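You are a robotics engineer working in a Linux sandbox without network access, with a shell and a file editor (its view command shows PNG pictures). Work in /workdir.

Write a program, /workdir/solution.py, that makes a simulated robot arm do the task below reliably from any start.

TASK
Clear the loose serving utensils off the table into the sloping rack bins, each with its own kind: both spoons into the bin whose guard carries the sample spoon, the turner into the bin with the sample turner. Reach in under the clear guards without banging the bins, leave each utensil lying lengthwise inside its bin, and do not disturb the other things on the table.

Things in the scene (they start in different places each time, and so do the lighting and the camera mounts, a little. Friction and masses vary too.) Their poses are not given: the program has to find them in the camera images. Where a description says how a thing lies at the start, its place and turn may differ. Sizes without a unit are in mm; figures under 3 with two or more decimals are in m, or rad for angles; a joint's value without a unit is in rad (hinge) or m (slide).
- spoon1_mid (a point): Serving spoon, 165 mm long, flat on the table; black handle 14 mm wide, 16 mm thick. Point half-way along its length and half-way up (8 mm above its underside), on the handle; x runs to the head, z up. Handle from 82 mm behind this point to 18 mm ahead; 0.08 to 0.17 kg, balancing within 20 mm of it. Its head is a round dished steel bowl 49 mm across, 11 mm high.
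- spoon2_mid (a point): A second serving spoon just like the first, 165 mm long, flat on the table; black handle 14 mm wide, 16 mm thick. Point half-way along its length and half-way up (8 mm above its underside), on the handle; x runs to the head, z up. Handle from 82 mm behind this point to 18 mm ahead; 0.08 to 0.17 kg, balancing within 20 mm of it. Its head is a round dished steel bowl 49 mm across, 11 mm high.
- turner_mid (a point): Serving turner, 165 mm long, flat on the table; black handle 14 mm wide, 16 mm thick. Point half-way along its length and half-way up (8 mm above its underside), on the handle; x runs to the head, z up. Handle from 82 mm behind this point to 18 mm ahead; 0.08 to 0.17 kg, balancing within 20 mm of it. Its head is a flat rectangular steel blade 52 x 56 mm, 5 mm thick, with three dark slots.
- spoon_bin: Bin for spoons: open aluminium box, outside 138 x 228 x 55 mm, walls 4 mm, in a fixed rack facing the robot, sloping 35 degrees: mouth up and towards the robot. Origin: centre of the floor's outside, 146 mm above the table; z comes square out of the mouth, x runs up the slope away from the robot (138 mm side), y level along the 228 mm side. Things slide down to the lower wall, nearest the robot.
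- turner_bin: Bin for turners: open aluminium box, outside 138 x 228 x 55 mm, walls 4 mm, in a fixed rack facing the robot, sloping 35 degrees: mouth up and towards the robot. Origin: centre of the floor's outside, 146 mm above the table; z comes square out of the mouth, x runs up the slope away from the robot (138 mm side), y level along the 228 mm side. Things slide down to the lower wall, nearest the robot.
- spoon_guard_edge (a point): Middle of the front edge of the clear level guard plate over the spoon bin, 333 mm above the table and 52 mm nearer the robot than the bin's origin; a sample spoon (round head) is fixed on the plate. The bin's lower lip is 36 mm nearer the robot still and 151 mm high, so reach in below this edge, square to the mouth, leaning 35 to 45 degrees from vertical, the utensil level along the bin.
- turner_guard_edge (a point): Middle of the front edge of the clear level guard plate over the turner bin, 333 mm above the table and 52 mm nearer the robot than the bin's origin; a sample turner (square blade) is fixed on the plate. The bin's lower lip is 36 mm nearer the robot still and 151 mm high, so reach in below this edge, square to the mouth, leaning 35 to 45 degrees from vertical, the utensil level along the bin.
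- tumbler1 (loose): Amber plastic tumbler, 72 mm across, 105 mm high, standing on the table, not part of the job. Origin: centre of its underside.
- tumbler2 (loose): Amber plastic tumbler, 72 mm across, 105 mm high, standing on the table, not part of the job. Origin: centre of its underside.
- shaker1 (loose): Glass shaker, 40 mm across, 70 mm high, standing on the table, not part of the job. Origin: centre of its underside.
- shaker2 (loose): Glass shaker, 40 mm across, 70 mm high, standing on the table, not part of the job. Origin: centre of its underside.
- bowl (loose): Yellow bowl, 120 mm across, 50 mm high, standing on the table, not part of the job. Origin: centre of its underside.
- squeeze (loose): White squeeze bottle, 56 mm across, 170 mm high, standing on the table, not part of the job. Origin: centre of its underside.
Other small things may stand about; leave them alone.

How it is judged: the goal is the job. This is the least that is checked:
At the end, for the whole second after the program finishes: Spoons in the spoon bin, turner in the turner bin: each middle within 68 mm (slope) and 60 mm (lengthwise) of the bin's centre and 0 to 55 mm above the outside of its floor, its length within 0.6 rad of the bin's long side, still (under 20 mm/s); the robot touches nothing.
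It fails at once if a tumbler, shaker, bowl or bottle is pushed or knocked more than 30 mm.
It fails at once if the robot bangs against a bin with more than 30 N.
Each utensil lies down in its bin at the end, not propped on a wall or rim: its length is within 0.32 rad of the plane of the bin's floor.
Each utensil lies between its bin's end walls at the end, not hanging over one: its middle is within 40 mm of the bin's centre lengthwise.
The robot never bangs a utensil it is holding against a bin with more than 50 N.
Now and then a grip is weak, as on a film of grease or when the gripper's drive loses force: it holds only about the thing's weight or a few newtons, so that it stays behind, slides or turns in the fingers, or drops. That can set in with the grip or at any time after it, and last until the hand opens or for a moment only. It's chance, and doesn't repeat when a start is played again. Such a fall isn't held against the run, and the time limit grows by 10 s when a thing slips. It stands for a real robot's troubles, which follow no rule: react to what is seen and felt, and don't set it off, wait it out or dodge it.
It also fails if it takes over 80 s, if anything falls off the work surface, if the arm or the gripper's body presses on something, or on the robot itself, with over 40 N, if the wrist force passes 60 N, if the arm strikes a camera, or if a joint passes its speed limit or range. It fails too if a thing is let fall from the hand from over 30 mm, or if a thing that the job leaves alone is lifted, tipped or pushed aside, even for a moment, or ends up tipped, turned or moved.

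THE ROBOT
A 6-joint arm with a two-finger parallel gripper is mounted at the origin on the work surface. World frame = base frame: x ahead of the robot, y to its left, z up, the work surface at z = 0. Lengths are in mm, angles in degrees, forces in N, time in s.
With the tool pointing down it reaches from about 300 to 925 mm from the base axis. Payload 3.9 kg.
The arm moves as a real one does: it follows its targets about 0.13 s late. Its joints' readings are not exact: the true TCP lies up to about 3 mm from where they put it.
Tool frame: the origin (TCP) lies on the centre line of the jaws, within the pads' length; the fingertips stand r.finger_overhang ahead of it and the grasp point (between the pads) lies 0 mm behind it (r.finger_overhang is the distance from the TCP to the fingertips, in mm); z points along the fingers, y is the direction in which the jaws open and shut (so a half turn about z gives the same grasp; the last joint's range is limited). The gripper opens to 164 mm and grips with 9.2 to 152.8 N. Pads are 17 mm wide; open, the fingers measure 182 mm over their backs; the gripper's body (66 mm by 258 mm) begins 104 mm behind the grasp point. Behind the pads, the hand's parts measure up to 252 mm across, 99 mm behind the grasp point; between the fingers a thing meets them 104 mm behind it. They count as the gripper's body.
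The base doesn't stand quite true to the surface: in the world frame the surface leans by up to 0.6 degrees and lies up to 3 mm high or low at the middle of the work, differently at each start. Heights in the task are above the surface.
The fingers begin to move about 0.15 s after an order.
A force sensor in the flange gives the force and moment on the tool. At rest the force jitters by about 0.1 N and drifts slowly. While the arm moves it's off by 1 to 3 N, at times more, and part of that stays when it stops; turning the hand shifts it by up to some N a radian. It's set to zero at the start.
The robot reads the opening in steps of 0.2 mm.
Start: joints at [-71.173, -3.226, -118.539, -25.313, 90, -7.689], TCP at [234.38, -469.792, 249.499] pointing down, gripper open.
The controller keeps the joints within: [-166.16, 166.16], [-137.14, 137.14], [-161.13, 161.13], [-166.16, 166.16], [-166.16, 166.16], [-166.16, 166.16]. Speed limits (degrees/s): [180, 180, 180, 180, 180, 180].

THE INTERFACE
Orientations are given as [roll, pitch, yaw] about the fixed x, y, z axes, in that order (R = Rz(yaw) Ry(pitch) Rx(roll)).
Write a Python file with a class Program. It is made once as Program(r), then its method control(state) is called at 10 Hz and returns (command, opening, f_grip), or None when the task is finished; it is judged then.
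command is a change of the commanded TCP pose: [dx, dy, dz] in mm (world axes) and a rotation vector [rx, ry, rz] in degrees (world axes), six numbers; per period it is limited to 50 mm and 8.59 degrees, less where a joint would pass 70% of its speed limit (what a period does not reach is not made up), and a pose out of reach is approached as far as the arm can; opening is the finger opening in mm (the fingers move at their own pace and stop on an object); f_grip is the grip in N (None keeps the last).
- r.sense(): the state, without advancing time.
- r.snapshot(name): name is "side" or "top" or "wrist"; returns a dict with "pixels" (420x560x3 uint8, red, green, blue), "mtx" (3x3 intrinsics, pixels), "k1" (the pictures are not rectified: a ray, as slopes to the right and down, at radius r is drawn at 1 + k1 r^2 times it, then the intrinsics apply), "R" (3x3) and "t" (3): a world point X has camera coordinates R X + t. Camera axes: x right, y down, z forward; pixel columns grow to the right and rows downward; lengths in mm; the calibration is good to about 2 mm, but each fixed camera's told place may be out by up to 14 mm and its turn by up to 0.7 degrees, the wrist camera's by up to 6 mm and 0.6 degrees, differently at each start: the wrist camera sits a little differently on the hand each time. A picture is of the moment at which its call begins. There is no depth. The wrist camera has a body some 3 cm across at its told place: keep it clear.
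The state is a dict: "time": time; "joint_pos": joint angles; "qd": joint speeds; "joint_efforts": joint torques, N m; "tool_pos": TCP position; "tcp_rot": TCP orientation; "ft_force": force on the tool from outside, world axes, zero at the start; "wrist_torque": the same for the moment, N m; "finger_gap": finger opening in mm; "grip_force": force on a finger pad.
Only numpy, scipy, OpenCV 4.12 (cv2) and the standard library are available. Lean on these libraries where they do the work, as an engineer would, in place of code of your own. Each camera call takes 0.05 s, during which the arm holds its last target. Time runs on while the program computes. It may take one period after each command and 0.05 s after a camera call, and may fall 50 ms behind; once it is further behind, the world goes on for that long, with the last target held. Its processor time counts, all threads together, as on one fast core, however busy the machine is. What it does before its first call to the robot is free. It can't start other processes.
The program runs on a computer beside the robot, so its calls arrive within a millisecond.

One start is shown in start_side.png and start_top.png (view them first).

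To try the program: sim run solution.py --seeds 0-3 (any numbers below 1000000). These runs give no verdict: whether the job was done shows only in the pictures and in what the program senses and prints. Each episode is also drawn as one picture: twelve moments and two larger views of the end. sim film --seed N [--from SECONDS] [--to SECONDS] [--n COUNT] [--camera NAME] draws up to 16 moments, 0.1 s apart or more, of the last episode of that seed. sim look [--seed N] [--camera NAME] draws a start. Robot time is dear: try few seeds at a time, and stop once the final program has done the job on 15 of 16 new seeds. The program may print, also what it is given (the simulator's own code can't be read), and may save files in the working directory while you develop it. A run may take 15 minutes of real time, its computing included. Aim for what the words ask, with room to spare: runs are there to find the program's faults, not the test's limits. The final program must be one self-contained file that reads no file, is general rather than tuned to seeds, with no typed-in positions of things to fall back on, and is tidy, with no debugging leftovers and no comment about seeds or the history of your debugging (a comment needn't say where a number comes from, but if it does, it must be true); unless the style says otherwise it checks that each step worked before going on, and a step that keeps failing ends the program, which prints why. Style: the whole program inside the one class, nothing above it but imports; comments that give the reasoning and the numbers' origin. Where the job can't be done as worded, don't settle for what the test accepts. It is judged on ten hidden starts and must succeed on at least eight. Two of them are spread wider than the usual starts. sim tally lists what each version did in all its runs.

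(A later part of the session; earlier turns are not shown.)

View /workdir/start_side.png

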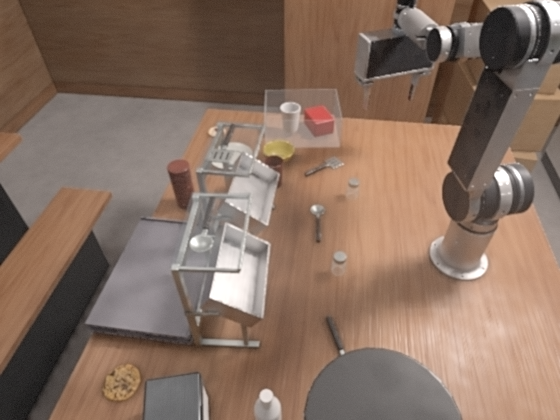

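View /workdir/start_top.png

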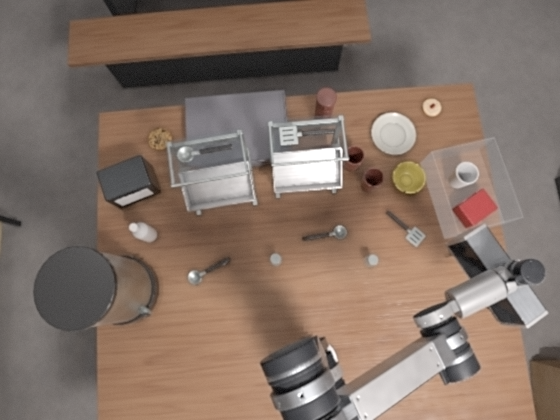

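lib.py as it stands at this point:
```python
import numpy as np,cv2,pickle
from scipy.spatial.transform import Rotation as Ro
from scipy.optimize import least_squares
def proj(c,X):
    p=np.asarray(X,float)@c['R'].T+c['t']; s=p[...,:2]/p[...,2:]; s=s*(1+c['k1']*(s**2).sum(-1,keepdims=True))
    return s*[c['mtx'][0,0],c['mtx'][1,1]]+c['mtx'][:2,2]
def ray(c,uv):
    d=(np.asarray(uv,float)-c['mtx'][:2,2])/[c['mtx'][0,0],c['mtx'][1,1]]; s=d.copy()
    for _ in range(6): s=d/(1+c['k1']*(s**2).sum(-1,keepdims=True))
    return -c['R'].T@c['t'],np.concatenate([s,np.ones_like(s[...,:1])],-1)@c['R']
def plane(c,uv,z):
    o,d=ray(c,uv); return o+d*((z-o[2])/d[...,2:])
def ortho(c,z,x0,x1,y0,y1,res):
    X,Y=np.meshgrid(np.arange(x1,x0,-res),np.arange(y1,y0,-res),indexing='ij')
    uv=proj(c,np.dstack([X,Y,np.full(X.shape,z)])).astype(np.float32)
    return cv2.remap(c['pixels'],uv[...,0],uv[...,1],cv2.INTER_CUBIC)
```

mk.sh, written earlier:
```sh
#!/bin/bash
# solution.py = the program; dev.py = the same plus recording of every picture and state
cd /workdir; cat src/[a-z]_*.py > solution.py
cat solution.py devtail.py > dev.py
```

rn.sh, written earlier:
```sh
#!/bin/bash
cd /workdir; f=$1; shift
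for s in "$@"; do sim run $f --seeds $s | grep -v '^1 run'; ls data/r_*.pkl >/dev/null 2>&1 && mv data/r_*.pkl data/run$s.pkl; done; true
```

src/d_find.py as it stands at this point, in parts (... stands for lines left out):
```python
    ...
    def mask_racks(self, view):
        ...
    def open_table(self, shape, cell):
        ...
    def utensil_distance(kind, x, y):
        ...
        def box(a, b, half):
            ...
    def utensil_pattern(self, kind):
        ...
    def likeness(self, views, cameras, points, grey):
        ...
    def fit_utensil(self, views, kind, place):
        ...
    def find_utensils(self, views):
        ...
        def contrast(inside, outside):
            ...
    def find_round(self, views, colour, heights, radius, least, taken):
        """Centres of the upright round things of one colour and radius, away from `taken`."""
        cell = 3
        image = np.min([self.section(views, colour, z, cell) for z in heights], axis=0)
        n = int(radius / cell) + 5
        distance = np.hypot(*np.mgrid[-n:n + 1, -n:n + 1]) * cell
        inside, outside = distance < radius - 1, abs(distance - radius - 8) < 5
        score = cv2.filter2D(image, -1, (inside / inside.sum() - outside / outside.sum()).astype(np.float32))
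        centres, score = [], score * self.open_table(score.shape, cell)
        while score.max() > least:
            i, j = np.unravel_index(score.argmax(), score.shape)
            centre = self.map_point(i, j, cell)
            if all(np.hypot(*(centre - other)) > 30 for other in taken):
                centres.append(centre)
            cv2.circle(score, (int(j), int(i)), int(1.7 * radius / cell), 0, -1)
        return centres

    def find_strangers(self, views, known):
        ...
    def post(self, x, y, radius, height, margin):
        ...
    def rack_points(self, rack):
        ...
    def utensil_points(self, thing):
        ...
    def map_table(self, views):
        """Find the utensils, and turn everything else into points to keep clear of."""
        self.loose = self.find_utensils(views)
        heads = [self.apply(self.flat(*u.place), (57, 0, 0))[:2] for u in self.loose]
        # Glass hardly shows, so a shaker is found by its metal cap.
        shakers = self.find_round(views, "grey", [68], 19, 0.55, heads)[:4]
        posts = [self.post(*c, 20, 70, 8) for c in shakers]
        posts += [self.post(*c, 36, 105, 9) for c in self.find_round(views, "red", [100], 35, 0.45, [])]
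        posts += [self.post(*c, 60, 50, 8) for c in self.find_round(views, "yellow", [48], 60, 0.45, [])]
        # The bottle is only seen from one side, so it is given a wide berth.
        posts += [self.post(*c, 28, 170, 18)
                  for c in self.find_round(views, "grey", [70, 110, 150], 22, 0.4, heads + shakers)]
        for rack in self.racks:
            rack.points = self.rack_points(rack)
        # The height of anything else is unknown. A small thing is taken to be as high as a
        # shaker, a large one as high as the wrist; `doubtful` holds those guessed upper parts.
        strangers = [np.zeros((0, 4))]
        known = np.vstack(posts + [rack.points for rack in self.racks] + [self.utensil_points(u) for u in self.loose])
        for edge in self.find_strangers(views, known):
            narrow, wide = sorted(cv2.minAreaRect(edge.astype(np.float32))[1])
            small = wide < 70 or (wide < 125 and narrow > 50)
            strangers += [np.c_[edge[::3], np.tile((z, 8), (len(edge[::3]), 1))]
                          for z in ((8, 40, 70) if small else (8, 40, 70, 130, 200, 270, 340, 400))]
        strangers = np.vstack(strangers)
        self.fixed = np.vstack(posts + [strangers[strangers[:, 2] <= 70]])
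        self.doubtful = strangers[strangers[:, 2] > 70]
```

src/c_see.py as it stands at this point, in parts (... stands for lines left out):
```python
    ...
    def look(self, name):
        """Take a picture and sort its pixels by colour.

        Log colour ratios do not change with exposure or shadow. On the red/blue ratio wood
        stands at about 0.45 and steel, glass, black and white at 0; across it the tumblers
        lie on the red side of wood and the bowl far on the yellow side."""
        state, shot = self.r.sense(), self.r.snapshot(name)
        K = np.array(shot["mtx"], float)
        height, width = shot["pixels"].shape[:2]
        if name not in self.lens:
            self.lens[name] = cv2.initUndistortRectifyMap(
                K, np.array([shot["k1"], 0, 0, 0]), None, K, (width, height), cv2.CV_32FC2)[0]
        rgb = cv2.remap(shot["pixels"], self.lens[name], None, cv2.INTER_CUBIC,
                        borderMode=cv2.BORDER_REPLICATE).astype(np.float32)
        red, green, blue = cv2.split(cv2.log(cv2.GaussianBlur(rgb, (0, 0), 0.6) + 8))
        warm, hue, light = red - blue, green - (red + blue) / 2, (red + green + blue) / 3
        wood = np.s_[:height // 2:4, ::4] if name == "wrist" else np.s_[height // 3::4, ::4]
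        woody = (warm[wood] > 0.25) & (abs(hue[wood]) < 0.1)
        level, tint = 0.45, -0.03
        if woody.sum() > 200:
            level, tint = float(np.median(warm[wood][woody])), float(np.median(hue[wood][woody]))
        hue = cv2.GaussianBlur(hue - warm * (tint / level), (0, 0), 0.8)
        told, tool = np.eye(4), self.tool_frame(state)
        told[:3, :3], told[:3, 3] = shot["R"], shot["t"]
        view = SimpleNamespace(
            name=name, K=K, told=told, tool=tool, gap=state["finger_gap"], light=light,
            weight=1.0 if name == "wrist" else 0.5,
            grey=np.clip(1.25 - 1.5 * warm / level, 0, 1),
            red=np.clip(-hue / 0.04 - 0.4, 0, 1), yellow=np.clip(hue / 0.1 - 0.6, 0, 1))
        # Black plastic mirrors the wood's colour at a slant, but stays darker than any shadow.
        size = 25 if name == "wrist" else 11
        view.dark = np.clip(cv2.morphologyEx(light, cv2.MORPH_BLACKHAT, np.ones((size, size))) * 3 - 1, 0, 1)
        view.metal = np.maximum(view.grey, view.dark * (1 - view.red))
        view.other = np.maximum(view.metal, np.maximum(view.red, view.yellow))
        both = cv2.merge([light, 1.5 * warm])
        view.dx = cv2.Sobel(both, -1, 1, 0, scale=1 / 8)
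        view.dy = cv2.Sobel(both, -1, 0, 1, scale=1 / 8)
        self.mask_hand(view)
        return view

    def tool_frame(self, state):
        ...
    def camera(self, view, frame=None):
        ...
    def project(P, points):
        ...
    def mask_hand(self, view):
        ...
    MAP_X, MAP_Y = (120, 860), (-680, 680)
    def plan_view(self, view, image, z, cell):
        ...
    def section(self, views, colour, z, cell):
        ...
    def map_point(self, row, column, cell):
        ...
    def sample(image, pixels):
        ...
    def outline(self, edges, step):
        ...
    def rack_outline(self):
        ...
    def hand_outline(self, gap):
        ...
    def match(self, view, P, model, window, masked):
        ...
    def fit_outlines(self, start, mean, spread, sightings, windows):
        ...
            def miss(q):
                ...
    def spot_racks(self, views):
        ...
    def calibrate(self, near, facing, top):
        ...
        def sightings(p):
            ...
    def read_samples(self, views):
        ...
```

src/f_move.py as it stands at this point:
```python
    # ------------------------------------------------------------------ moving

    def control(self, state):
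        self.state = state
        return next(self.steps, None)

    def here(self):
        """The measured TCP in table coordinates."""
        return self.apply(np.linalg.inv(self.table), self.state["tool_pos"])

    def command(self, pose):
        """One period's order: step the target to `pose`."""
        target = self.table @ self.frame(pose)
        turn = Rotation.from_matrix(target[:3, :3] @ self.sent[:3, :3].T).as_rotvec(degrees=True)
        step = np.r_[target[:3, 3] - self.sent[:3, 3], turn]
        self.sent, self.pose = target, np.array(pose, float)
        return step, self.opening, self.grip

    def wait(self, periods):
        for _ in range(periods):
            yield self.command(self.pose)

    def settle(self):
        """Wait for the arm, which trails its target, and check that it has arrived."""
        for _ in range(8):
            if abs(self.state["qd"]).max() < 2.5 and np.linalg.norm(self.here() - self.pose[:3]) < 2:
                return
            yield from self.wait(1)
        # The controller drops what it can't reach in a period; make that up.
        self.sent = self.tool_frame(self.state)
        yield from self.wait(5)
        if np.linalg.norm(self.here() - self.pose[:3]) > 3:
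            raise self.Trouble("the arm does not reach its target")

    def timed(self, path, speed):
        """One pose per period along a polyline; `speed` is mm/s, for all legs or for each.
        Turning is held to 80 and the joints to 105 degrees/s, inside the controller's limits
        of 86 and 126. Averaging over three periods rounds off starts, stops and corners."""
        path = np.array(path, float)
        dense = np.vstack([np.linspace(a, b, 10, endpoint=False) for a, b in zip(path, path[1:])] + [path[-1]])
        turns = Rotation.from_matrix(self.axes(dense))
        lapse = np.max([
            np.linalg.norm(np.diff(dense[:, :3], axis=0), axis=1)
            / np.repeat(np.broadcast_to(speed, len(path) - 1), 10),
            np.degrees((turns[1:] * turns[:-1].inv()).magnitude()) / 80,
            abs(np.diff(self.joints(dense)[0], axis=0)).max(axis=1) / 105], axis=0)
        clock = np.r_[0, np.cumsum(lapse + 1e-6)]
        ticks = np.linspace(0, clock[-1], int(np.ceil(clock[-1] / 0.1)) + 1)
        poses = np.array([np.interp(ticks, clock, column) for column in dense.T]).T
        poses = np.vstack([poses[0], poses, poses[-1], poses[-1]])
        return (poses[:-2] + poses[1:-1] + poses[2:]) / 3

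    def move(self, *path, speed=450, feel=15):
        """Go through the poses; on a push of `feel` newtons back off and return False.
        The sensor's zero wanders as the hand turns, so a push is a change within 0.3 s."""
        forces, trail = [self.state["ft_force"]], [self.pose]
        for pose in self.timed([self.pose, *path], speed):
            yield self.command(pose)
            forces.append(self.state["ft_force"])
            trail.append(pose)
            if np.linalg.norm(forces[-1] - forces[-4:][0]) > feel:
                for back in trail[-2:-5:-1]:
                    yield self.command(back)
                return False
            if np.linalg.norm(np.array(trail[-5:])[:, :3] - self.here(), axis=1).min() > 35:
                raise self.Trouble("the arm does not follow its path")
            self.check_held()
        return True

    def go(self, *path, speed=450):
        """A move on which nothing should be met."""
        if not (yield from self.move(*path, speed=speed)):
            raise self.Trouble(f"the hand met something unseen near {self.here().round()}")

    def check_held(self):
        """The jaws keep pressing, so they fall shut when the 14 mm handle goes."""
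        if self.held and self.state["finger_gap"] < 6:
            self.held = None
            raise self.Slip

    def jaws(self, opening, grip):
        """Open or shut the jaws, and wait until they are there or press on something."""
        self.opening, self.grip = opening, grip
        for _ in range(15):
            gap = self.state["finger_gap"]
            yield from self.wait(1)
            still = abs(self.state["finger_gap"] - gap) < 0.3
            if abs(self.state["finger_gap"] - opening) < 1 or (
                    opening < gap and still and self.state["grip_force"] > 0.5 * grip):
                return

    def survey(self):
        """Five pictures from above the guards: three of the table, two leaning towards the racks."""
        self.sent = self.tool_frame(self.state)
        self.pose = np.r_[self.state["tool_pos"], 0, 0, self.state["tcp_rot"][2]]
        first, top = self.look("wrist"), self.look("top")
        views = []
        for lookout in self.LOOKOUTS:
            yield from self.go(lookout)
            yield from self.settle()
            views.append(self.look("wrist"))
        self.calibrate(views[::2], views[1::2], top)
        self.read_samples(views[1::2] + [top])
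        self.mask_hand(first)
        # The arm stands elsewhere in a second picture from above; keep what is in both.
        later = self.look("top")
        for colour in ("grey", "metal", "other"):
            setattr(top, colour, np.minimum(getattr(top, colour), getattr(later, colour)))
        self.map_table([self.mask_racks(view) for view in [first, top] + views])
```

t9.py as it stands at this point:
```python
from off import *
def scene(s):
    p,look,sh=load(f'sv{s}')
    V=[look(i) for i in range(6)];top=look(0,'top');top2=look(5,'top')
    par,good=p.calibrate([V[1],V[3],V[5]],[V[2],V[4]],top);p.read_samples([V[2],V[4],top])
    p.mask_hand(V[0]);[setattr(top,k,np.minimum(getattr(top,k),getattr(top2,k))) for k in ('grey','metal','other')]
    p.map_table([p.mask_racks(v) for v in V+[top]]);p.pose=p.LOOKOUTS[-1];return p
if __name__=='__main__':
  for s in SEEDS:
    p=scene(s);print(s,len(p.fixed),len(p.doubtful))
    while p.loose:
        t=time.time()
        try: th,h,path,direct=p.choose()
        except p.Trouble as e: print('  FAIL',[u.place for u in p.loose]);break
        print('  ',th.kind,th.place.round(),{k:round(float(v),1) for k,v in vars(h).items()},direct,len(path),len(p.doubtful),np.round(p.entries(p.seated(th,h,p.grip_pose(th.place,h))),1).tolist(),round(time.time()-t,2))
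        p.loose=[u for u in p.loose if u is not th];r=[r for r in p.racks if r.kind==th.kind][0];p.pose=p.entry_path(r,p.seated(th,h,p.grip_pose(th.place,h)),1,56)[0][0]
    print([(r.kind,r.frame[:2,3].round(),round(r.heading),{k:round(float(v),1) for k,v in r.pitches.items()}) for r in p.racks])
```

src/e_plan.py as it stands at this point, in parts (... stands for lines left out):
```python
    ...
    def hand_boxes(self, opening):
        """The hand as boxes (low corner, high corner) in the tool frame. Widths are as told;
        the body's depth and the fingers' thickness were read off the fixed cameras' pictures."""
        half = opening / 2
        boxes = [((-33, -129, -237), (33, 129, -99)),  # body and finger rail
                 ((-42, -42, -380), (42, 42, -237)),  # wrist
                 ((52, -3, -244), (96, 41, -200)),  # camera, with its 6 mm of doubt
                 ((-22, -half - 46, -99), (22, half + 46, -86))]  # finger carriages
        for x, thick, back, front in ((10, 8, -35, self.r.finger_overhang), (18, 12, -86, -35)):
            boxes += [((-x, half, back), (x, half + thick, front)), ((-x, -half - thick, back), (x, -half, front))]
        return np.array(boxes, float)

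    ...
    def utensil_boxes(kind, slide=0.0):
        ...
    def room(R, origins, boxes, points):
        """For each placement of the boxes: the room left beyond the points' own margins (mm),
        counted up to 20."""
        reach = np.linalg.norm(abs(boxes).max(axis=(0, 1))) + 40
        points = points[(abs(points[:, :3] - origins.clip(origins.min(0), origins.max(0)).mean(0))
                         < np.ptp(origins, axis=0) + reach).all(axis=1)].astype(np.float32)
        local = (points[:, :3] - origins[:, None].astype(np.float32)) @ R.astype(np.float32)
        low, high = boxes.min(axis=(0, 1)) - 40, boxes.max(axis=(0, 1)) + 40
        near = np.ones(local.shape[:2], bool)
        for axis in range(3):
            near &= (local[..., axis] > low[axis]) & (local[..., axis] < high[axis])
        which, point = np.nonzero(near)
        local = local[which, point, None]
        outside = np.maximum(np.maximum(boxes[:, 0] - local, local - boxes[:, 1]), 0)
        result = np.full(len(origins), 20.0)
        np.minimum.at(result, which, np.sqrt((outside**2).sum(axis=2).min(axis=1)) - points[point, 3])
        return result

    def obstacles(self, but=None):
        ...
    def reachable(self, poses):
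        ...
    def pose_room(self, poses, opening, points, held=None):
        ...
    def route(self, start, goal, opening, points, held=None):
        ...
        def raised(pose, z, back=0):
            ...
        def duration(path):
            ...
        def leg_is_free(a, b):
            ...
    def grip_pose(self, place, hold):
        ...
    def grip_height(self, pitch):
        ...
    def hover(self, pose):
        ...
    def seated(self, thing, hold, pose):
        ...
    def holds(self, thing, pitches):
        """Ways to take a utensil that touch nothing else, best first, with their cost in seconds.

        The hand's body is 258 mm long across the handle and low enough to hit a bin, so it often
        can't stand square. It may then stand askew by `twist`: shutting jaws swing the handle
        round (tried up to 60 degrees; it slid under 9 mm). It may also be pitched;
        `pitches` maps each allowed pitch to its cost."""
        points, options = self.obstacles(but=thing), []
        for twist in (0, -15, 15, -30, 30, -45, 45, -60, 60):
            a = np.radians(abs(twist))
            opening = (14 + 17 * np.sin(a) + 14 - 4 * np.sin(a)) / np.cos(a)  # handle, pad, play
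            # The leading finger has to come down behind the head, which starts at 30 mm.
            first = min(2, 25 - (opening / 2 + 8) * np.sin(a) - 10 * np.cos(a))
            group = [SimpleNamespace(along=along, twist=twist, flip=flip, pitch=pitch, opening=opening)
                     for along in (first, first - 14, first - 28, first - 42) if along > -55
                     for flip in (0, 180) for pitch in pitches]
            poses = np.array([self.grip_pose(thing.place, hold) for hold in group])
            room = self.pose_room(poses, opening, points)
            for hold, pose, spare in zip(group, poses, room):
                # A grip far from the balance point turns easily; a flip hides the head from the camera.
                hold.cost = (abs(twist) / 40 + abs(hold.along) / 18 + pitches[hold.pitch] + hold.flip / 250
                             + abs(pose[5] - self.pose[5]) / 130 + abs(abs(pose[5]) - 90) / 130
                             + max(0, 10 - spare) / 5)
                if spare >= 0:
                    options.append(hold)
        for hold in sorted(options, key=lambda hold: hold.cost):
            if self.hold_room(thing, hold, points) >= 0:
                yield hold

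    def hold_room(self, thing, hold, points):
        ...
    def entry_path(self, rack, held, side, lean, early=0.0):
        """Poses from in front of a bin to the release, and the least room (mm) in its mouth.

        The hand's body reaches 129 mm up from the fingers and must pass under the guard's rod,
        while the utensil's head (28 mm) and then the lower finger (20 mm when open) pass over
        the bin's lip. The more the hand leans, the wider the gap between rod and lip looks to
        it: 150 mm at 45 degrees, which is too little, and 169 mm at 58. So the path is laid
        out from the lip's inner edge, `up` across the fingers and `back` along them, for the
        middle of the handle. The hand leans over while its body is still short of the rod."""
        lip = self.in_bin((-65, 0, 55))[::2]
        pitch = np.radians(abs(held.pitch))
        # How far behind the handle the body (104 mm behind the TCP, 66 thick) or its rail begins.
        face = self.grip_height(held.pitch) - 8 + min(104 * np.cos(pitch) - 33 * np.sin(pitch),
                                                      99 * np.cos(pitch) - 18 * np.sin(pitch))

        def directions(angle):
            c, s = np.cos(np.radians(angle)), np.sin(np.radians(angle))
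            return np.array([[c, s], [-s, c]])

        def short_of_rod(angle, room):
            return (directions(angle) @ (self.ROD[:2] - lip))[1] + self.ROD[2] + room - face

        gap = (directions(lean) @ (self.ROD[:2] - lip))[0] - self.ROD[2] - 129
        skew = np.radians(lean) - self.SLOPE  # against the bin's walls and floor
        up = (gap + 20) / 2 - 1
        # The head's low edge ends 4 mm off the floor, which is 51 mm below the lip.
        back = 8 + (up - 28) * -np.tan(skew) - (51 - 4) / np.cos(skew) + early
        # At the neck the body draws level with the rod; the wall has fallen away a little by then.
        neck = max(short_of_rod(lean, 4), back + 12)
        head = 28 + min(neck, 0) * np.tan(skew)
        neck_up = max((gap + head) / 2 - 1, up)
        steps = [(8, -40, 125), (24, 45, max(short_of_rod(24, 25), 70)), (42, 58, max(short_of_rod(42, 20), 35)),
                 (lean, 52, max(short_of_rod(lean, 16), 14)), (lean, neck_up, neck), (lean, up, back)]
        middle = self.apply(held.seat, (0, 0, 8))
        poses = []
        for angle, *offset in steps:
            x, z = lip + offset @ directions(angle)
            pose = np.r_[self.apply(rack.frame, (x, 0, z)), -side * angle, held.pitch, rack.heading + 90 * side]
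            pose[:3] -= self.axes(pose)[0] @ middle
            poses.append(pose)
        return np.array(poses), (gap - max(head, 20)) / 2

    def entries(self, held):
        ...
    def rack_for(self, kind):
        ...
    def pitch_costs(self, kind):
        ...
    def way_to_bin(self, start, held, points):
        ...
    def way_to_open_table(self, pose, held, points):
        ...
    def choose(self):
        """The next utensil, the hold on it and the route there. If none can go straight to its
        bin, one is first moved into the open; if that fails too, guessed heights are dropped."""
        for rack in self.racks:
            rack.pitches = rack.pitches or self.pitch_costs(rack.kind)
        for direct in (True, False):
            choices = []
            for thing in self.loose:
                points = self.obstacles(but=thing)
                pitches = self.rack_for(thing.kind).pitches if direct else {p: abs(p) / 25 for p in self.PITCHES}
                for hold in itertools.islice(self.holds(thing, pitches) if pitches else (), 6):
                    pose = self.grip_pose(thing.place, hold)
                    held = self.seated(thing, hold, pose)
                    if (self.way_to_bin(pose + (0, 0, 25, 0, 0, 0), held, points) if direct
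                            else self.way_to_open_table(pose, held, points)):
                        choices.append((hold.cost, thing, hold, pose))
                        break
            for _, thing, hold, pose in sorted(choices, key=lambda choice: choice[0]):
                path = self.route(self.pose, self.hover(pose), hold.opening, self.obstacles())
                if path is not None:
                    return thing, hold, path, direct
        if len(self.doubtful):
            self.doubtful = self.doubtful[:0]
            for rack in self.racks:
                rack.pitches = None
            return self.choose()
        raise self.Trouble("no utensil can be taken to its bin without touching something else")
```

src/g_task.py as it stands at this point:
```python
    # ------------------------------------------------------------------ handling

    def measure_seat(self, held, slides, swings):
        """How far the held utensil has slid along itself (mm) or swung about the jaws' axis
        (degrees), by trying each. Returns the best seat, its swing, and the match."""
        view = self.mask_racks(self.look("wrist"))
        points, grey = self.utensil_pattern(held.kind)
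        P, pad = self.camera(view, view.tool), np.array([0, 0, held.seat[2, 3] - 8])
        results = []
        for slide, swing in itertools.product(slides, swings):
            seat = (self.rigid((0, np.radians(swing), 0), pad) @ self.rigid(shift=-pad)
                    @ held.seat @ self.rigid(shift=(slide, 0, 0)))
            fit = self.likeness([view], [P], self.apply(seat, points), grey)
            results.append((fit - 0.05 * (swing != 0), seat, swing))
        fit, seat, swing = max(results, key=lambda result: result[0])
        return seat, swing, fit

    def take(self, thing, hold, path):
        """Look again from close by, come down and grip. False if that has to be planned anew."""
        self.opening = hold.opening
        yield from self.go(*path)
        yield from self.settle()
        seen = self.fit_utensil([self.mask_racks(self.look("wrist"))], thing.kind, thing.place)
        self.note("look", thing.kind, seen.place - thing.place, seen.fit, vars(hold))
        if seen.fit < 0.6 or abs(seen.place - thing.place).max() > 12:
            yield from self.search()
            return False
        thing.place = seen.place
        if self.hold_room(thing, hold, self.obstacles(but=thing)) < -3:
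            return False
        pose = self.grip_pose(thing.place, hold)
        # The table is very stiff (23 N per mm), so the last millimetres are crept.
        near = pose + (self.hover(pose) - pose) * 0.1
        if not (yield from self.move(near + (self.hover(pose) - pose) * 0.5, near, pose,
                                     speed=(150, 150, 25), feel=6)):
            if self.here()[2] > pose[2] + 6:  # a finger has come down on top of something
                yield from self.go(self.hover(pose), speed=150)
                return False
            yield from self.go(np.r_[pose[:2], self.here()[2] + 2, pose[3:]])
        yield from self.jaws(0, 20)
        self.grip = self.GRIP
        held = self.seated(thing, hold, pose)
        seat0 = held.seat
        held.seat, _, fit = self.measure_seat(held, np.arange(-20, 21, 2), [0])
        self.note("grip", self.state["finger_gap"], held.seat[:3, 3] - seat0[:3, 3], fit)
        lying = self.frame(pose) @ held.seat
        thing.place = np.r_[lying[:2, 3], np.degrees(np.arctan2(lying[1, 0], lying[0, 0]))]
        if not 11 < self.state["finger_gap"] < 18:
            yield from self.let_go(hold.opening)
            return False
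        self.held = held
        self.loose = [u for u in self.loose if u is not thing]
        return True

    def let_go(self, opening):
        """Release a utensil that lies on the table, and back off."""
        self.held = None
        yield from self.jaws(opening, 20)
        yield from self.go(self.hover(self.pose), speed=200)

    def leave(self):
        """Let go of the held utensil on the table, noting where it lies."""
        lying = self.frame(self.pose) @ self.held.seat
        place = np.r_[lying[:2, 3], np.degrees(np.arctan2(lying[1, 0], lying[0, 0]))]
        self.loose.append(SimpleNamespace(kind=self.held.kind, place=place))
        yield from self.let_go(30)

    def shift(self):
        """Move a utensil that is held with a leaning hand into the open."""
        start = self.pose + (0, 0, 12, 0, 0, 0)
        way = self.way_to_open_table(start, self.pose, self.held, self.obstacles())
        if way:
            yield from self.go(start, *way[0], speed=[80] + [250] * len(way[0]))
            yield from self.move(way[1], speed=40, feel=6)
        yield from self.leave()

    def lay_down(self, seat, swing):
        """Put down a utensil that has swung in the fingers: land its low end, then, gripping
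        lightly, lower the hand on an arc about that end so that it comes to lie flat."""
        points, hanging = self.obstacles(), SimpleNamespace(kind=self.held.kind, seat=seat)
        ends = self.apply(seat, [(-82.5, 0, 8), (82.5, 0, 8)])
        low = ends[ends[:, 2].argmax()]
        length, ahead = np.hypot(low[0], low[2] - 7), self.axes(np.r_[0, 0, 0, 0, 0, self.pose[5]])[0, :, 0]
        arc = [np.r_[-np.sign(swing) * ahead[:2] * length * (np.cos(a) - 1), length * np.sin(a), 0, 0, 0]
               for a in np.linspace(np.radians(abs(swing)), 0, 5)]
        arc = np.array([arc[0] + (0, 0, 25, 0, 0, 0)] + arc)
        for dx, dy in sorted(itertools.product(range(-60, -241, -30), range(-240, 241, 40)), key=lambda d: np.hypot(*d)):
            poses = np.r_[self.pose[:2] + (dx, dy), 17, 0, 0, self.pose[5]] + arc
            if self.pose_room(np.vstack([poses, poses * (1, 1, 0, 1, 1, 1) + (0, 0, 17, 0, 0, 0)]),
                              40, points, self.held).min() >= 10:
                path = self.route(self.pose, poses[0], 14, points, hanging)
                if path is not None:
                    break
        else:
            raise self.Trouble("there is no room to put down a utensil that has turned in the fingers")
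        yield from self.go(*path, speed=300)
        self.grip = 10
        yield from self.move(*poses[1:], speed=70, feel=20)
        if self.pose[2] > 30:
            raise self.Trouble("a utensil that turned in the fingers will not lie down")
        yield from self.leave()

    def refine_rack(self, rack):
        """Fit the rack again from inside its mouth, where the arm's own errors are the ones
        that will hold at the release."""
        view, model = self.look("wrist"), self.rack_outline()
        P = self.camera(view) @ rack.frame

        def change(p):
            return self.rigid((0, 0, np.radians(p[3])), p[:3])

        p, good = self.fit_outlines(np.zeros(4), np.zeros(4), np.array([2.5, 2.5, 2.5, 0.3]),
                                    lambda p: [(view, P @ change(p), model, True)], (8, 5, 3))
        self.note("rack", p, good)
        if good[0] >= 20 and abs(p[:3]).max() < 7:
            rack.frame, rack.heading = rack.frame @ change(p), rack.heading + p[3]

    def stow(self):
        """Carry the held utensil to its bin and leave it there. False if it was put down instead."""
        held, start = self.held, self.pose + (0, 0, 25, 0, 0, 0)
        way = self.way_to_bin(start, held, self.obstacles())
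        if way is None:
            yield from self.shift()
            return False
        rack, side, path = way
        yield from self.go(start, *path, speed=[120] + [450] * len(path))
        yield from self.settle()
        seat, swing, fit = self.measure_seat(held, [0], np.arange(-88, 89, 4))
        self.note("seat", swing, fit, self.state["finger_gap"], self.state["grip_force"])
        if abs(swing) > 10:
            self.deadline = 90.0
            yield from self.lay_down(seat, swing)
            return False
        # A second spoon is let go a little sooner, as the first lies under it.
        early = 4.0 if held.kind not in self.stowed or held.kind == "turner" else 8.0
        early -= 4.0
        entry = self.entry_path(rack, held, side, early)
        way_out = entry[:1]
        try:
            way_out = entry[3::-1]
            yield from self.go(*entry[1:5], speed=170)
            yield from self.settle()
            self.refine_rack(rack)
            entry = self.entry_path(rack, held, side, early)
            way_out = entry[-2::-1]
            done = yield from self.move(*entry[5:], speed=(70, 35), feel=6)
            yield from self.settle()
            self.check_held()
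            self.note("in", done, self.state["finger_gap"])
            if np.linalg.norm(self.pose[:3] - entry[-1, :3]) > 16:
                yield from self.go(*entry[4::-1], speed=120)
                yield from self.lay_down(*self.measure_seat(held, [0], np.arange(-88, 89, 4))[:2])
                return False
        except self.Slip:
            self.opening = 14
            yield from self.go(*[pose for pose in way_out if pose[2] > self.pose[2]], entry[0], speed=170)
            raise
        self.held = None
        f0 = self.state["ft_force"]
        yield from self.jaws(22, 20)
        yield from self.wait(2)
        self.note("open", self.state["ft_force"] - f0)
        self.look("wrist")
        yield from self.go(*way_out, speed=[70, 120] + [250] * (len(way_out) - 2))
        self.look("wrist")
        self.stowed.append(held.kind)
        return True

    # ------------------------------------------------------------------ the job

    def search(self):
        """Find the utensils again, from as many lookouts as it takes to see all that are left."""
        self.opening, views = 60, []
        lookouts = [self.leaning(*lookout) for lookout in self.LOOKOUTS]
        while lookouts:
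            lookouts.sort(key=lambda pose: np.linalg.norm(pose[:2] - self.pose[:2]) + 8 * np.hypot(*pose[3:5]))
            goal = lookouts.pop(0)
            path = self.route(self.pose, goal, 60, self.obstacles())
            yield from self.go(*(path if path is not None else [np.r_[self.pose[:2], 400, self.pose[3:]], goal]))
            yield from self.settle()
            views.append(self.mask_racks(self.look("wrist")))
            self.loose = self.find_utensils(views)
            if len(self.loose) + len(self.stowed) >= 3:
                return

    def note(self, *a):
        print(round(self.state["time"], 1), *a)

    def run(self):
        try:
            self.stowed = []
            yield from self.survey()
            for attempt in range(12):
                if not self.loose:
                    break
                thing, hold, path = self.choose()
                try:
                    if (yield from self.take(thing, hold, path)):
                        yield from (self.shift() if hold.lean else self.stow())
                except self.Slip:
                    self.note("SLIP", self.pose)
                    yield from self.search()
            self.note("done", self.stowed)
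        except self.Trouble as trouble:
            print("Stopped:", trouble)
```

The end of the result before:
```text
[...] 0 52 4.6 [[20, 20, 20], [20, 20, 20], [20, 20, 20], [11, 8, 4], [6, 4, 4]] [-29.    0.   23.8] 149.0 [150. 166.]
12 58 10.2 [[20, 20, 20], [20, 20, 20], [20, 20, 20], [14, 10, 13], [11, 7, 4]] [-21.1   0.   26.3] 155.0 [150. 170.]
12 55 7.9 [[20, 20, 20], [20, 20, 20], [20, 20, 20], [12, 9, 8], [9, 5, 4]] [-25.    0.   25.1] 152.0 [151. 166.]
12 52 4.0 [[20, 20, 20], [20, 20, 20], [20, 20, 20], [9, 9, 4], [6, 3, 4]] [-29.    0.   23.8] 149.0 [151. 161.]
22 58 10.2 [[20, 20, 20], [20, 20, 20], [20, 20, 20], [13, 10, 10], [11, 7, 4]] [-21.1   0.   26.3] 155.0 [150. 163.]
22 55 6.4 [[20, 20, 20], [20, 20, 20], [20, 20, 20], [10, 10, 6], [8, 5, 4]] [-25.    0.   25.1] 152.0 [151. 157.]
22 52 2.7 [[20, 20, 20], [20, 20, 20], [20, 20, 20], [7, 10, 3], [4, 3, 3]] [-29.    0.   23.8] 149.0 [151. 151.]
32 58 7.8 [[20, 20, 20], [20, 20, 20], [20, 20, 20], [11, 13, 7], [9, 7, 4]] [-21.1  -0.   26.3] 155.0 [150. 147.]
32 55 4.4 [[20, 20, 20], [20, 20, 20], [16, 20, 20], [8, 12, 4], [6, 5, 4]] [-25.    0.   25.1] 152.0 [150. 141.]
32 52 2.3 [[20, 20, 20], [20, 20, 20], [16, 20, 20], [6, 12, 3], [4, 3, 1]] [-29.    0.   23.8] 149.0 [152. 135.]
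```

```bash
cd /workdir; cat > t12.py <<'E'
from t9 import *
from types import SimpleNamespace as N
p=scene(0);th=[u for u in p.loose if u.kind=='turner'][0];p.loose=[th];p.doubtful=p.doubtful[:0]
pts=p.obstacles(but=th)
for h in list(p.holds(th,{0:0,12:0,-12:0}))[:5]:
    pose=p.grip_pose(th.place,h);held=p.seated(th,h,pose)
    print(h,p.pose_room([pose+(0,0,z,0,0,0) for z in range(0,200,12)],14,pts,held),p.way_to_bin(pose+(0,0,25,0,0,0),held,pts) is not None,p.route(p.pose,p.hover(pose),h.opening,p.obstacles()))
h=N(along=2,twist=0,flip=0,pitch=0);pose=p.grip_pose(th.place,h)
r=[p.room(p.axes(pose),pose[None,:3],p.hand_boxes(28),q[None])[0] for q in pts];i=np.argsort(r)[:5];print(pts[i],np.array(r)[i],pose)
E
python3 t12.py
```

```text
[[ 689.   -380.    157.     18.  ]
 [ 690.37 -388.65  157.     18.  ]
 [ 694.35 -396.46  157.     18.  ]
 [ 689.   -380.    127.2    18.  ]
 [ 690.37 -388.65  127.2    18.  ]] [-18. -18. -18. -18. -18.] [ 596.53 -320.97   14.5     0.      0.     40.75]
```

```bash
cd /workdir; python3 - <<'E'
s=open('src/d_find.py').read()
a=s.index("        distance = np.hypot(*np.mgrid[-n");b=s.index("        centres, score")
s=s[:a]+'''        x, y = np.mgrid[-n:n + 1, -n:n + 1] * cell

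        def mean(region):
            return cv2.filter2D(image, -1, (region / region.sum()).astype(np.float32))

        # Its own sides or a neighbour may spoil the surround one way, so one clear pair of
        # opposite flanks is enough; the rim of something bigger has no such pair.
        around, bearing = abs(np.hypot(x, y) - radius - 9) < 5, np.degrees(np.arctan2(y, x))
        flanks = np.array([mean(around & (abs(self.wrap(bearing - a)) < 35)) for a in range(0, 360, 45)])
        score = (mean(np.hypot(x, y) < radius - 1) - 0.3 * flanks.mean(axis=0)
                 - 0.7 * np.maximum(flanks[:4], flanks[4:]).min(axis=0))
'''+s[b:]
s=s.replace("                centres.append(centre)","                centres.append(centre)\n                if hasattr(self,'dbg'): print(colour,radius,centre,score.max().round(2),end='; ')")
open('src/d_find.py','w').write(s)
E
cat > t13.py <<'E'
from t9 import *
Program.dbg=1
for s in SEEDS: print('\n',s);scene(s)
E
python3 t13.py
```

```text

 0
grey 19 [ 360. -230.] 0.9; grey 19 [351. 103.] 0.88; grey 19 [216. 565.] 0.58; grey 19 [501. 544.] 0.57; red 35 [ 753. -224.] 0.92; red 35 [ 576. -227.] 0.87; yellow 60 [ 630. -404.] 0.9; grey 22 [480. 511.] 0.57; grey 22 [717. 547.] 0.54; 
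 1
grey 19 [378.  37.] 0.94; grey 19 [ 372. -236.] 0.88; grey 19 [219. 565.] 0.59; grey 19 [483. 499.] 0.56; red 35 [ 699. -275.] 0.79; red 35 [ 708. -185.] 0.73; yellow 60 [ 612. -413.] 0.87; grey 22 [474. 463.] 0.66; grey 22 [231. 154.] 0.5; grey 22 [270. 151.] 0.49; grey 22 [396. 676.] 0.41; grey 22 [ 720. -389.] 0.41; 
 5
grey 19 [414. 124.] 0.91; grey 19 [ 330. -173.] 0.85; grey 19 [537. 493.] 0.57; red 35 [ 696. -287.] 0.87; red 35 [ 630. -218.] 0.74; yellow 60 [ 615. -392.] 0.94; grey 22 [513. 463.] 0.61; grey 22 [228. 151.] 0.52; grey 22 [ 771. -308.] 0.51; grey 22 [267. 151.] 0.49; grey 22 [336. 676.] 0.43; 
 7
grey 19 [ 279. -143.] 0.89; grey 19 [360. 130.] 0.83; grey 19 [ 741. -152.] 0.81; red 35 [ 702. -227.] 0.9; red 35 [ 591. -266.] 0.84; yellow 60 [ 633. -416.] 0.91; grey 22 [510. 460.] 0.66; grey 22 [ 426. -680.] 0.54; grey 22 [ 417. -644.] 0.46; grey 22 [ 594. -602.] 0.4; 
 10
grey 19 [405. 115.] 0.92; grey 19 [ 309. -191.] 0.81; grey 19 [216. 565.] 0.6; grey 19 [513. 502.] 0.56; red 35 [ 732. -263.] 0.92; red 35 [ 624. -233.] 0.89; yellow 60 [ 615. -413.] 0.9; grey 22 [492. 472.] 0.63; grey 22 [243. 157.] 0.56; grey 22 [336. 673.] 0.45; grey 22 [ 792. -317.] 0.4; 
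 15
grey 19 [360.  55.] 0.93; grey 19 [ 288. -218.] 0.84; grey 19 [ 855. -527.] 0.68; grey 19 [510. 475.] 0.63; grey 19 [528. 526.] 0.59; grey 19 [216. 565.] 0.59; red 35 [ 681. -260.] 0.87; red 35 [ 588. -221.] 0.81; yellow 60 [ 621. -419.] 0.92; grey 22 [ 591. -602.] 0.48; 
 18
grey 19 [351.  70.] 0.88; grey 19 [ 333. -179.] 0.86; red 35 [ 726. -233.] 0.86; red 35 [ 630. -263.] 0.72; yellow 60 [ 627. -407.] 0.9; grey 22 [462. 469.] 0.7; grey 22 [318. 676.] 0.43; grey 22 [717. 550.] 0.4; 
 23
grey 19 [420.  79.] 0.93; grey 19 [ 375. -221.] 0.88; grey 19 [222. 565.] 0.56; red 35 [ 699. -266.] 0.87; red 35 [ 591. -203.] 0.84; yellow 60 [ 642. -404.] 0.91; grey 22 [720. 544.] 0.58; grey 22 [546. 496.] 0.55; grey 22 [ 594. -602.] 0.54;
```

```bash
cd /workdir; python3 - <<'E'
s=open('src/d_find.py').read()
s=s.replace('[68], 19, 0.55, heads)[:4]','[68], 19, 0.65, heads)').replace('"grey", [70, 110, 150], 22, 0.4, heads + shakers)','"white", [70, 110, 150], 22, 0.42, heads + shakers[:2])')
open('src/d_find.py','w').write(s)
s=open('src/c_see.py').read()
s=s.replace("        view.other =","        view.white = view.grey * np.clip((light - cv2.blur(light, (3 * size, 3 * size))) * 5 + 1.5, 0, 1)\n        view.other =")
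open('src/c_see.py','w').write(s)
s=open('src/f_move.py').read()
s=s.replace('("grey", "metal", "other")','("grey", "white", "metal", "other")')
open('src/f_move.py','w').write(s)
E
sed -i "s/('grey','metal','other')/('grey','white','metal','other')/" t9.py; python3 t13.py | sed 's/red[^;]*;//g; s/yellow[^;]*;//g'; sed -i "/hasattr(self,'dbg')/d" src/d_find.py; python3 t9.py | head -5
```

```text

 0
grey 19 [ 360. -230.] 0.9; grey 19 [351. 103.] 0.88;    white 22 [483. 523.] 0.52; white 22 [666. 628.] 0.45; 
 1
grey 19 [378.  37.] 0.94; grey 19 [ 372. -236.] 0.88;    white 22 [474. 460.] 0.6; 
 5
grey 19 [414. 124.] 0.91; grey 19 [ 330. -173.] 0.85;    white 22 [513. 463.] 0.61; white 22 [246. 142.] 0.54; white 22 [690. 547.] 0.52; white 22 [ 771. -308.] 0.52; white 22 [681. 583.] 0.49; white 22 [672. 619.] 0.45; white 22 [ 612. -581.] 0.43; 
 7
grey 19 [ 279. -143.] 0.89; grey 19 [360. 130.] 0.83; grey 19 [ 741. -152.] 0.81;    white 22 [513. 463.] 0.58; white 22 [663. 640.] 0.55; white 22 [ 426. -680.] 0.54; white 22 [ 417. -644.] 0.45; 
 10
grey 19 [405. 115.] 0.92; grey 19 [ 309. -191.] 0.81;    white 22 [492. 472.] 0.64; white 22 [336. 673.] 0.46; 
 15
grey 19 [360.  55.] 0.93; grey 19 [ 288. -218.] 0.84; grey 19 [ 855. -527.] 0.68;    white 22 [507. 484.] 0.77; white 22 [660. 637.] 0.51; white 22 [ 588. -605.] 0.44; white 22 [690. 553.] 0.42; 
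 18
grey 19 [351.  70.] 0.88; grey 19 [ 333. -179.] 0.86;    white 22 [462. 466.] 0.58; white 22 [318. 676.] 0.45; 
 23
grey 19 [420.  79.] 0.93; grey 19 [ 375. -221.] 0.88;    white 22 [546. 496.] 0.55; white 22 [660. 631.] 0.54; white 22 [681. 586.] 0.47; 0 1622 1450
   spoon [452.  53. 103.] {'along': 2.0, 'twist': 15.0, 'flip': 0.0, 'pitch': -22.0, 'opening': 32.5, 'cost': 2.8} True 1 1450 [[1.0, -1.0, 56.5], [1.0, 1.0, 56.5]] 0.29
   spoon [471. 329. 101.] {'along': -20.3, 'twist': 45.0, 'flip': 0.0, 'pitch': -22.0, 'opening': 52.6, 'cost': 4.7} True 2 1450 [[2.7, -1.0, 55.0], [2.7, 1.0, 55.0]] 0.16
  FAIL [array([ 595.02, -322.28,   40.75])]
[('spoon', array([648., -36.]), -5, {-22: 1.5, 22: 1.5, -32: 2.4, 32: 2.4}), ('turner', array([655., 305.]), 3, {0: 0.0, -12: 0.3, 12: 0.3, -22: 0.6, 22: 0.6, -32: 2.4, 32: 2.4})]
```

```bash
cd /workdir; python3 - <<'E'
s=open('src/d_find.py').read()
s=s.replace("((8, 40, 70) if small","((8, 40, 70, 120, 170) if small").replace("22, 0.42, heads","22, 0.48, heads").replace("is taken to be as high as a\n        # shaker, a large","is taken to be as high as the\n        # bottle, a large")
open('src/d_find.py','w').write(s)
E
python3 t12.py
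```

```text
[[ 571.66 -262.74  101.      9.  ]
 [ 600.   -352.04   47.      8.  ]
 [ 580.34 -262.74  101.      9.  ]
 [ 608.08 -348.15   47.      8.  ]
 [ 608.08 -348.15   27.5     8.  ]] [-8.65 -5.5  -5.25 -4.72 -1.88] [ 596.53 -320.97   14.5     0.      0.     40.75]
```

```bash
cd /workdir; cat > t14.py <<'E'
from lib import *
log,sh=pickle.load(open('data/p1.pkl','rb'));out=[]
for k,n,(x0,y0),dx in ((8,'top',(265,85),0),(5,'side',(270,20),0),(4,'side',(270,60),0)):
    st,d=sh[k];c=d[n];R=Ro.from_euler('xyz',st['tcp_rot'],degrees=True).as_matrix();h=st['finger_gap']/2
    im=cv2.resize(c['pixels'][y0:y0+110,x0:x0+110],None,fx=6,fy=6,interpolation=2);sx=np.sign((R.T@(-c['R'].T@c['t']-st['tool_pos']))[0])
    def pl(P,col):
        q=(proj(c,np.array(P,float)@R.T+st['tool_pos'])-[x0,y0]+.5)*6-.5;cv2.polylines(im,[q.round().astype(np.int32)],False,col)
    pl([(33*sx,-129,-104),(33*sx,129,-104)],(0,255,0))
    for s in (-1,1):
        pl([(8.5*sx,s*h,11),(8.5*sx,s*(h+7),11),(15*sx,s*(h+10),-86)],(255,0,0));pl([(18*sx,s*h,-99),(18*sx,s*(h+44),-99)],(0,0,255));pl([(18*sx,s*h,-86),(18*sx,s*(h+44),-86)],(255,0,0))
    out.append(im)
cv2.imwrite('m.png',np.hstack(out)[...,::-1])
E
python3 t14.py
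```

View /workdir/m.png

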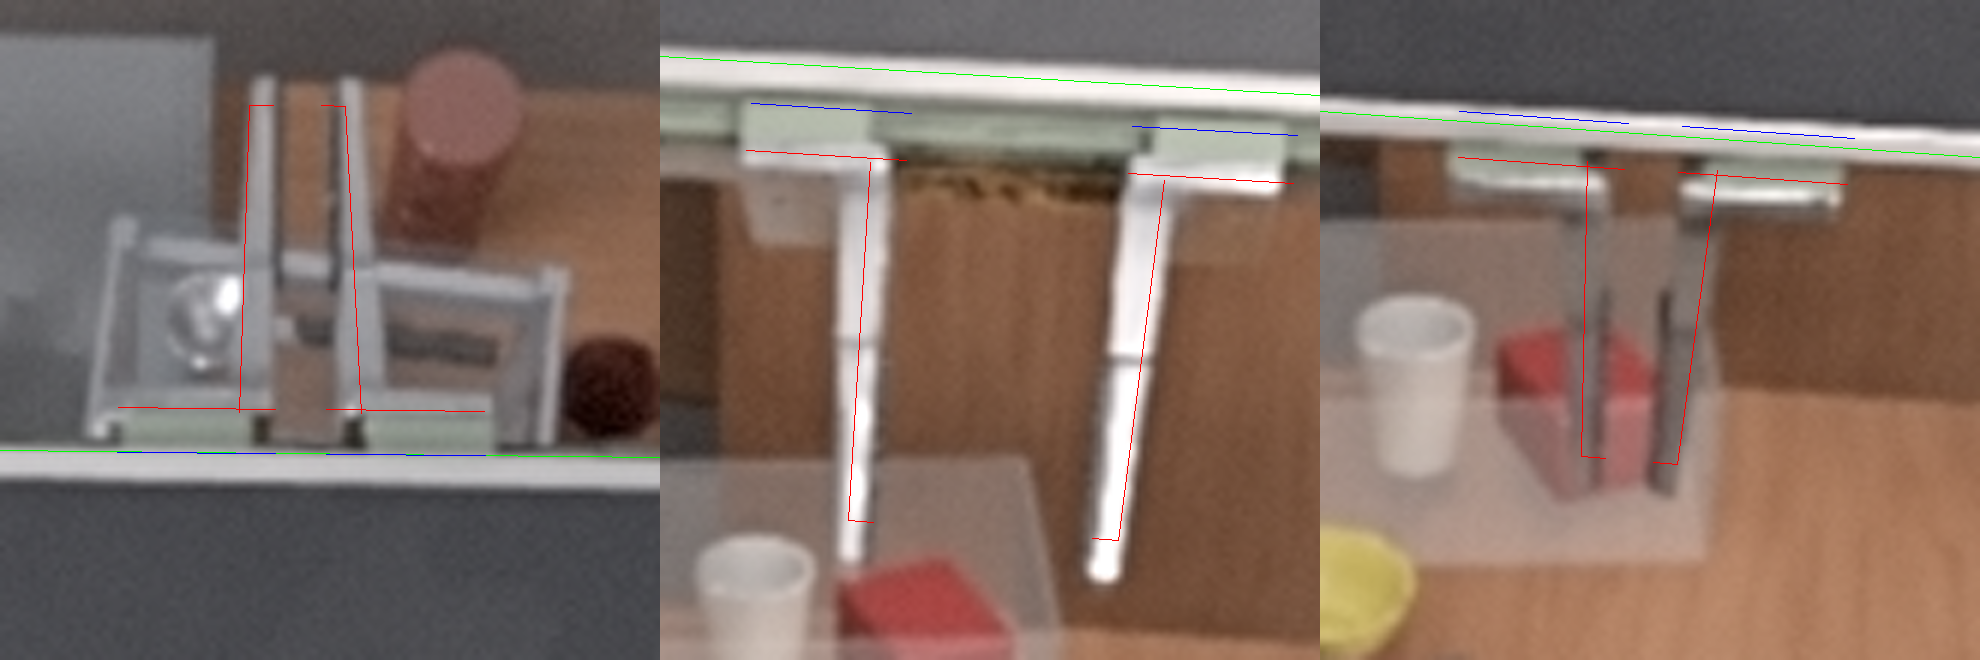

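```bash
cd /workdir/src; python3 - <<'E'
s=open('e_plan.py').read()
s=s.replace("((-33, -129, -237), (33, 129, -99)),  # body and finger rail","((-33, -129, -240), (33, 129, -104)),  # body")
s=s.replace("((-22, -half - 46, -99), (22, half + 46, -86))","((-22, -half - 45, -104), (22, half + 45, -89))").replace("((10, 8, -35, self.r.finger_overhang), (18, 12, -86, -35))","((9, 8, -20, self.r.finger_overhang), (12, 10, -50, -20), (18, 12, -89, -50))")
s=s.replace("""        # How far behind the handle the body (104 mm behind the TCP, 66 thick) or its rail begins.
        face = self.grip_height(held.pitch) - 8 + min(104 * np.cos(pitch) - 33 * np.sin(pitch),
                                                      99 * np.cos(pitch) - 18 * np.sin(pitch))
""","""        # How far behind the handle the body (104 mm behind the TCP, 66 mm thick) begins.
        face = self.grip_height(held.pitch) - 8 + 104 * np.cos(pitch) - 33 * np.sin(pitch)
""")
s=s.replace("""        for twist in (0, -15, 15, -30, 30, -45, 45, -60, 60):
            a = np.radians(abs(twist))
            opening = (14 + 17 * np.sin(a) + 14 - 4 * np.sin(a)) / np.cos(a)  # handle, pad, play
""","""        styles = [(0, 7), (0, 4)] + [(sign * twist, play) for sign in (-1, 1)
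                                     for twist, play in ((15, 6), (30, 6), (45, 5), (60, 5))]
        for twist, play in styles:
            a = np.radians(abs(twist))
            opening = (14 + 17 * np.sin(a) + 2 * play) / np.cos(a)  # handle, pad and play each side
""").replace("+ max(0, 10 - spare) / 5)","+ max(0, 10 - spare) / 5 + 0.8 * (play < 5))")
s=s.replace("local - boxes[:, 1]), 0)","local - boxes[:, 1]), 0)")
a=s.index("        if len(self.doubtful):");b=s.index("        raise self.Trouble(\"no utensil can")
s=s[:a]+'''        if len(self.doubtful) or self.fixed[:, 3].min() > 4:
            if not len(self.doubtful):
                self.fixed[:, 3] -= 2.5
            self.doubtful = self.doubtful[:0]
            for rack in self.racks:
                rack.pitches = None
            return self.choose()
'''+s[b:]
s=s.replace("if that fails too, guessed heights are dropped.","failing that, guessed heights are dropped and\n        then the margins round loose things are trimmed, from 8 mm to no less than 3.")
open('e_plan.py','w').write(s)

s=open('g_task.py').read()
a=s.index("    def shift(");b=s.index("    def refine_rack")
s=s[:a]+'''    def shift(self):
        """Move the held utensil into the open, from where it can be taken properly."""
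        way = self.way_to_open_table(self.pose, self.held, self.obstacles())
        if way:
            yield from self.go(*way[0], speed=[80] + [250] * (len(way[0]) - 1))
            yield from self.move(way[1], speed=40, feel=6)
        yield from self.leave()

    def lay_down(self, seat, swing):
        """Put down a utensil that has swung in the fingers: land its low end, then, gripping
        lightly, lower the hand on an arc about that end so that it comes to lie flat."""
        held, points = self.held, self.obstacles()
        hanging = SimpleNamespace(kind=held.kind, seat=seat)
        rest = np.r_[self.pose[:2], self.grip_height(held.pitch) + 2, 0, held.pitch, self.pose[5]]
        R = self.axes(rest)[0]
        ends = (self.apply(seat, [(-82.5, 0, 8), (82.5, 0, 8)]) - self.pad(held)) @ R.T
        low = ends[ends[:, 2].argmin()]
        length = np.linalg.norm(low)
        away = -np.sign(swing * low @ R[:, 0] * swing) * np.array([np.cos(np.radians(rest[5])), np.sin(np.radians(rest[5]))])
        arc = np.array([np.r_[away * length * (np.cos(a) - 1), length * np.sin(a), 0, 0, 0]
                        for a in np.linspace(np.radians(abs(swing)), 0, 5)])
        arc = np.vstack([arc[0] + (0, 0, 30, 0, 0, 0), arc])
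        for dx, dy in sorted(itertools.product(range(-60, -241, -30), range(-240, 241, 40)), key=lambda d: np.hypot(*d)):
            spot = rest + (dx, dy, 0, 0, 0, 0)
            poses, swept = spot + arc, spot + arc * (1, 1, 0, 1, 1, 1)
            if self.pose_room(np.vstack([poses, swept]), 40, points, held).min() >= 10:
                path = self.route(self.pose, poses[0], 14, points, hanging)
                if path is not None:
                    break
        else:
            raise self.Trouble("there is no room to put down a utensil that has turned in the fingers")
        yield from self.go(*path, speed=300)
        self.grip = 10
        yield from self.move(*poses[1:], speed=70, feel=20)
        if self.pose[2] > rest[2] + 15:
            raise self.Trouble("a utensil that turned in the fingers will not lie down")
        yield from self.leave()

'''+s[b:]
s=s.replace("np.sign(swing * low @ R[:, 0] * swing)","np.sign(-swing)")
s=s.replace("away = -np.sign(-swing) *","away = np.sign(swing) *")
s=s.replace('''    def measure_seat(''','''    def pad(self, held):
        """The point, in the tool frame, at which the pads pinch the handle."""
        return np.array([0, 0, (self.grip_height(held.pitch) - 8) / np.cos(np.radians(held.pitch))])

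    def measure_seat(''').replace("np.array([0, 0, held.seat[2, 3] - 8])","self.pad(held)")
a=s.index("        way = self.way_to_bin(start");b=s.index("        yield from self.go(start, *path")
s=s[:a]+'''        way, rack = self.way_to_bin(start, held, self.obstacles()), self.rack_for(held.kind)
        if way is None:
            yield from self.shift()
            return False
        side, lean, path = way
        self.note("way", side, lean)
'''+s[b:]
a=s.index("        early = 4.0");b=s.index("        self.held = None\n        f0")
s=s[:a]+'''        early = 4.0 * (held.kind in self.stowed)
        entry = self.entry_path(rack, held, side, lean, early)[0]
        try:
            yield from self.go(*entry[1:4], speed=170)
            yield from self.settle()
            self.refine_rack(rack)
            entry = self.entry_path(rack, held, side, lean, early)[0]
            done = yield from self.move(*entry[4:], speed=(60, 45), feel=8)
            yield from self.settle()
            self.check_held()
            self.note("in", done, self.state["finger_gap"])
            if np.linalg.norm(self.pose[:3] - entry[-1, :3]) > 16:
                yield from self.go(*entry[3::-1], speed=120)
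                yield from self.lay_down(*self.measure_seat(held, [0], np.arange(-88, 89, 4))[:2])
                return False
        except self.Slip:
            self.opening = 14
            yield from self.go(*[pose for pose in entry[:0:-1] if pose[2] > self.pose[2]], entry[0], speed=170)
            raise
        way_out = entry[-2::-1]
'''+s[b:]
s=s.replace("[self.leaning(*lookout) for lookout in self.LOOKOUTS]","list(self.LOOKOUTS)")
s=s.replace("thing, hold, path = self.choose()","thing, hold, path, direct = self.choose()").replace("self.shift() if hold.lean else self.stow()","self.stow() if direct else self.shift()")
open('g_task.py','w').write(s)
E
cd ..; python3 t9.py | grep -v '^\[' | cut -c1-200 | head -8; ./mk.sh; ./rn.sh dev.py 1
```

```text
0 1440 1380
   spoon [452.  53. 103.] {'along': 2.0, 'twist': 15.0, 'flip': 0.0, 'pitch': -22.0, 'opening': 31.5, 'cost': 2.8} True 1 1380 [[1.0, -1.0, 56.5], [1.0, 1.0, 56.5]] 0.37
   spoon [471. 329. 101.] {'along': -5.7, 'twist': -45.0, 'flip': 0.0, 'pitch': 32.0, 'opening': 50.9, 'cost': 4.6} True 3 1380 [[1.6, -1.0, 58.0], [1.6, 1.0, 58.0]] 0.21
   turner [ 595. -322.   41.] {'along': -40.0, 'twist': 0.0, 'flip': 0.0, 'pitch': 22.0, 'opening': 22.0, 'cost': 6.2} True 2 0 [[0.0, -1.0, 58.0], [1.0, 1.0, 56.5]] 0.72
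1 1578 1496
   spoon [ 515. -276.   12.] {'along': 2.0, 'twist': 0.0, 'flip': 0.0, 'pitch': -12.0, 'opening': 28.0, 'cost': 1.4} True 2 1496 [[0.2, -1.0, 56.5]] 0.42
   turner [478. -55. 147.] {'along': -12.0, 'twist': 0.0, 'flip': 0.0, 'pitch': -22.0, 'opening': 28.0, 'cost': 2.1} True 3 1496 [[0.0, 1.0, 58.0], [4.5, -1.0, 53.5]] 0.24
   spoon [411. 172.  67.] {'along': 2.0, 'twist': -30.0, 'flip': 0.0, 'pitch': -12.0, 'opening': 39.8, 'cost': 2.2} True 3 1496 [[0.2, -1.0, 56.5]] 0.12
seed 1: ran (44.48 s, 1.48 s of it while the program computed)
  peaks (forces smoothed over 0.04 s; joint_speed as a share of its limit): {'wrist_N': 6.4, 'joint_speed': 0.58}
  printed:
    8.9 look spoon [-2.31  1.71 -0.02] 0.9187334456069731 {'along': 2, 'twist': 0, 'flip': 0, 'pitch': -12, 'opening': 28.0, 'cost': 1.381764814382552}
    10.2 grip 13.888 [0. 0. 0.] 0.8961109997852033
    10.2 way -1 56.5
    12.7 seat 0 0.8109561508294575 13.453999999999999 59.97916102409363
    14.7 rack [-0.09 -0.59  1.94  0.13] [51]
    16.2 in True 13.453999999999999
    16.7 open [-0.34  0.53  0.52]
    20.9 look turner [-0.69  2.33 -0.25] 0.841975026195982 {'along': 2, 'twist': 15, 'flip': 180, 'pitch': 12, 'opening': 31.472316961991243, 'cost': 2.587252640785419}
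    22.2 grip 13.888 [-1.96  0.   -0.42] 0.874326673898156
    22.2 way -1 58
    24.7 seat 0 0.7912680867165065 13.453999999999999 59.026554779866274
    26.6 rack [ 3.76 -1.84 -2.62  0.01] [73]
    28.1 in True 13.453999999999999
    28.6 open [-0.7  -0.44  0.86]
    33.1 look spoon [-1.67  0.88  0.08] 0.906869635901679 {'along': 2, 'twist': -30, 'flip': 0, 'pitch': -12, 'opening': 39.837168574084174, 'cost': 2.6633421175136642}
    34.4 grip 13.888 [ 5.87  0.   -1.25] 0.7758296064508062
    34.4 way -1 56.5
    37.0 seat 0 0.6924080603191518 13.453999999999999 59.42401087408143
    38.9 rack [-0.11  0.19 -0.33  0.14] [56]
    40.4 in True 13.453999999999999
    40.9 open [-0.81 -0.    1.35]
    43.0 done ['spoon', 'turner', 'spoon']
seed 1 drawn, picture: /workdir/pics/film_16_1.png
```

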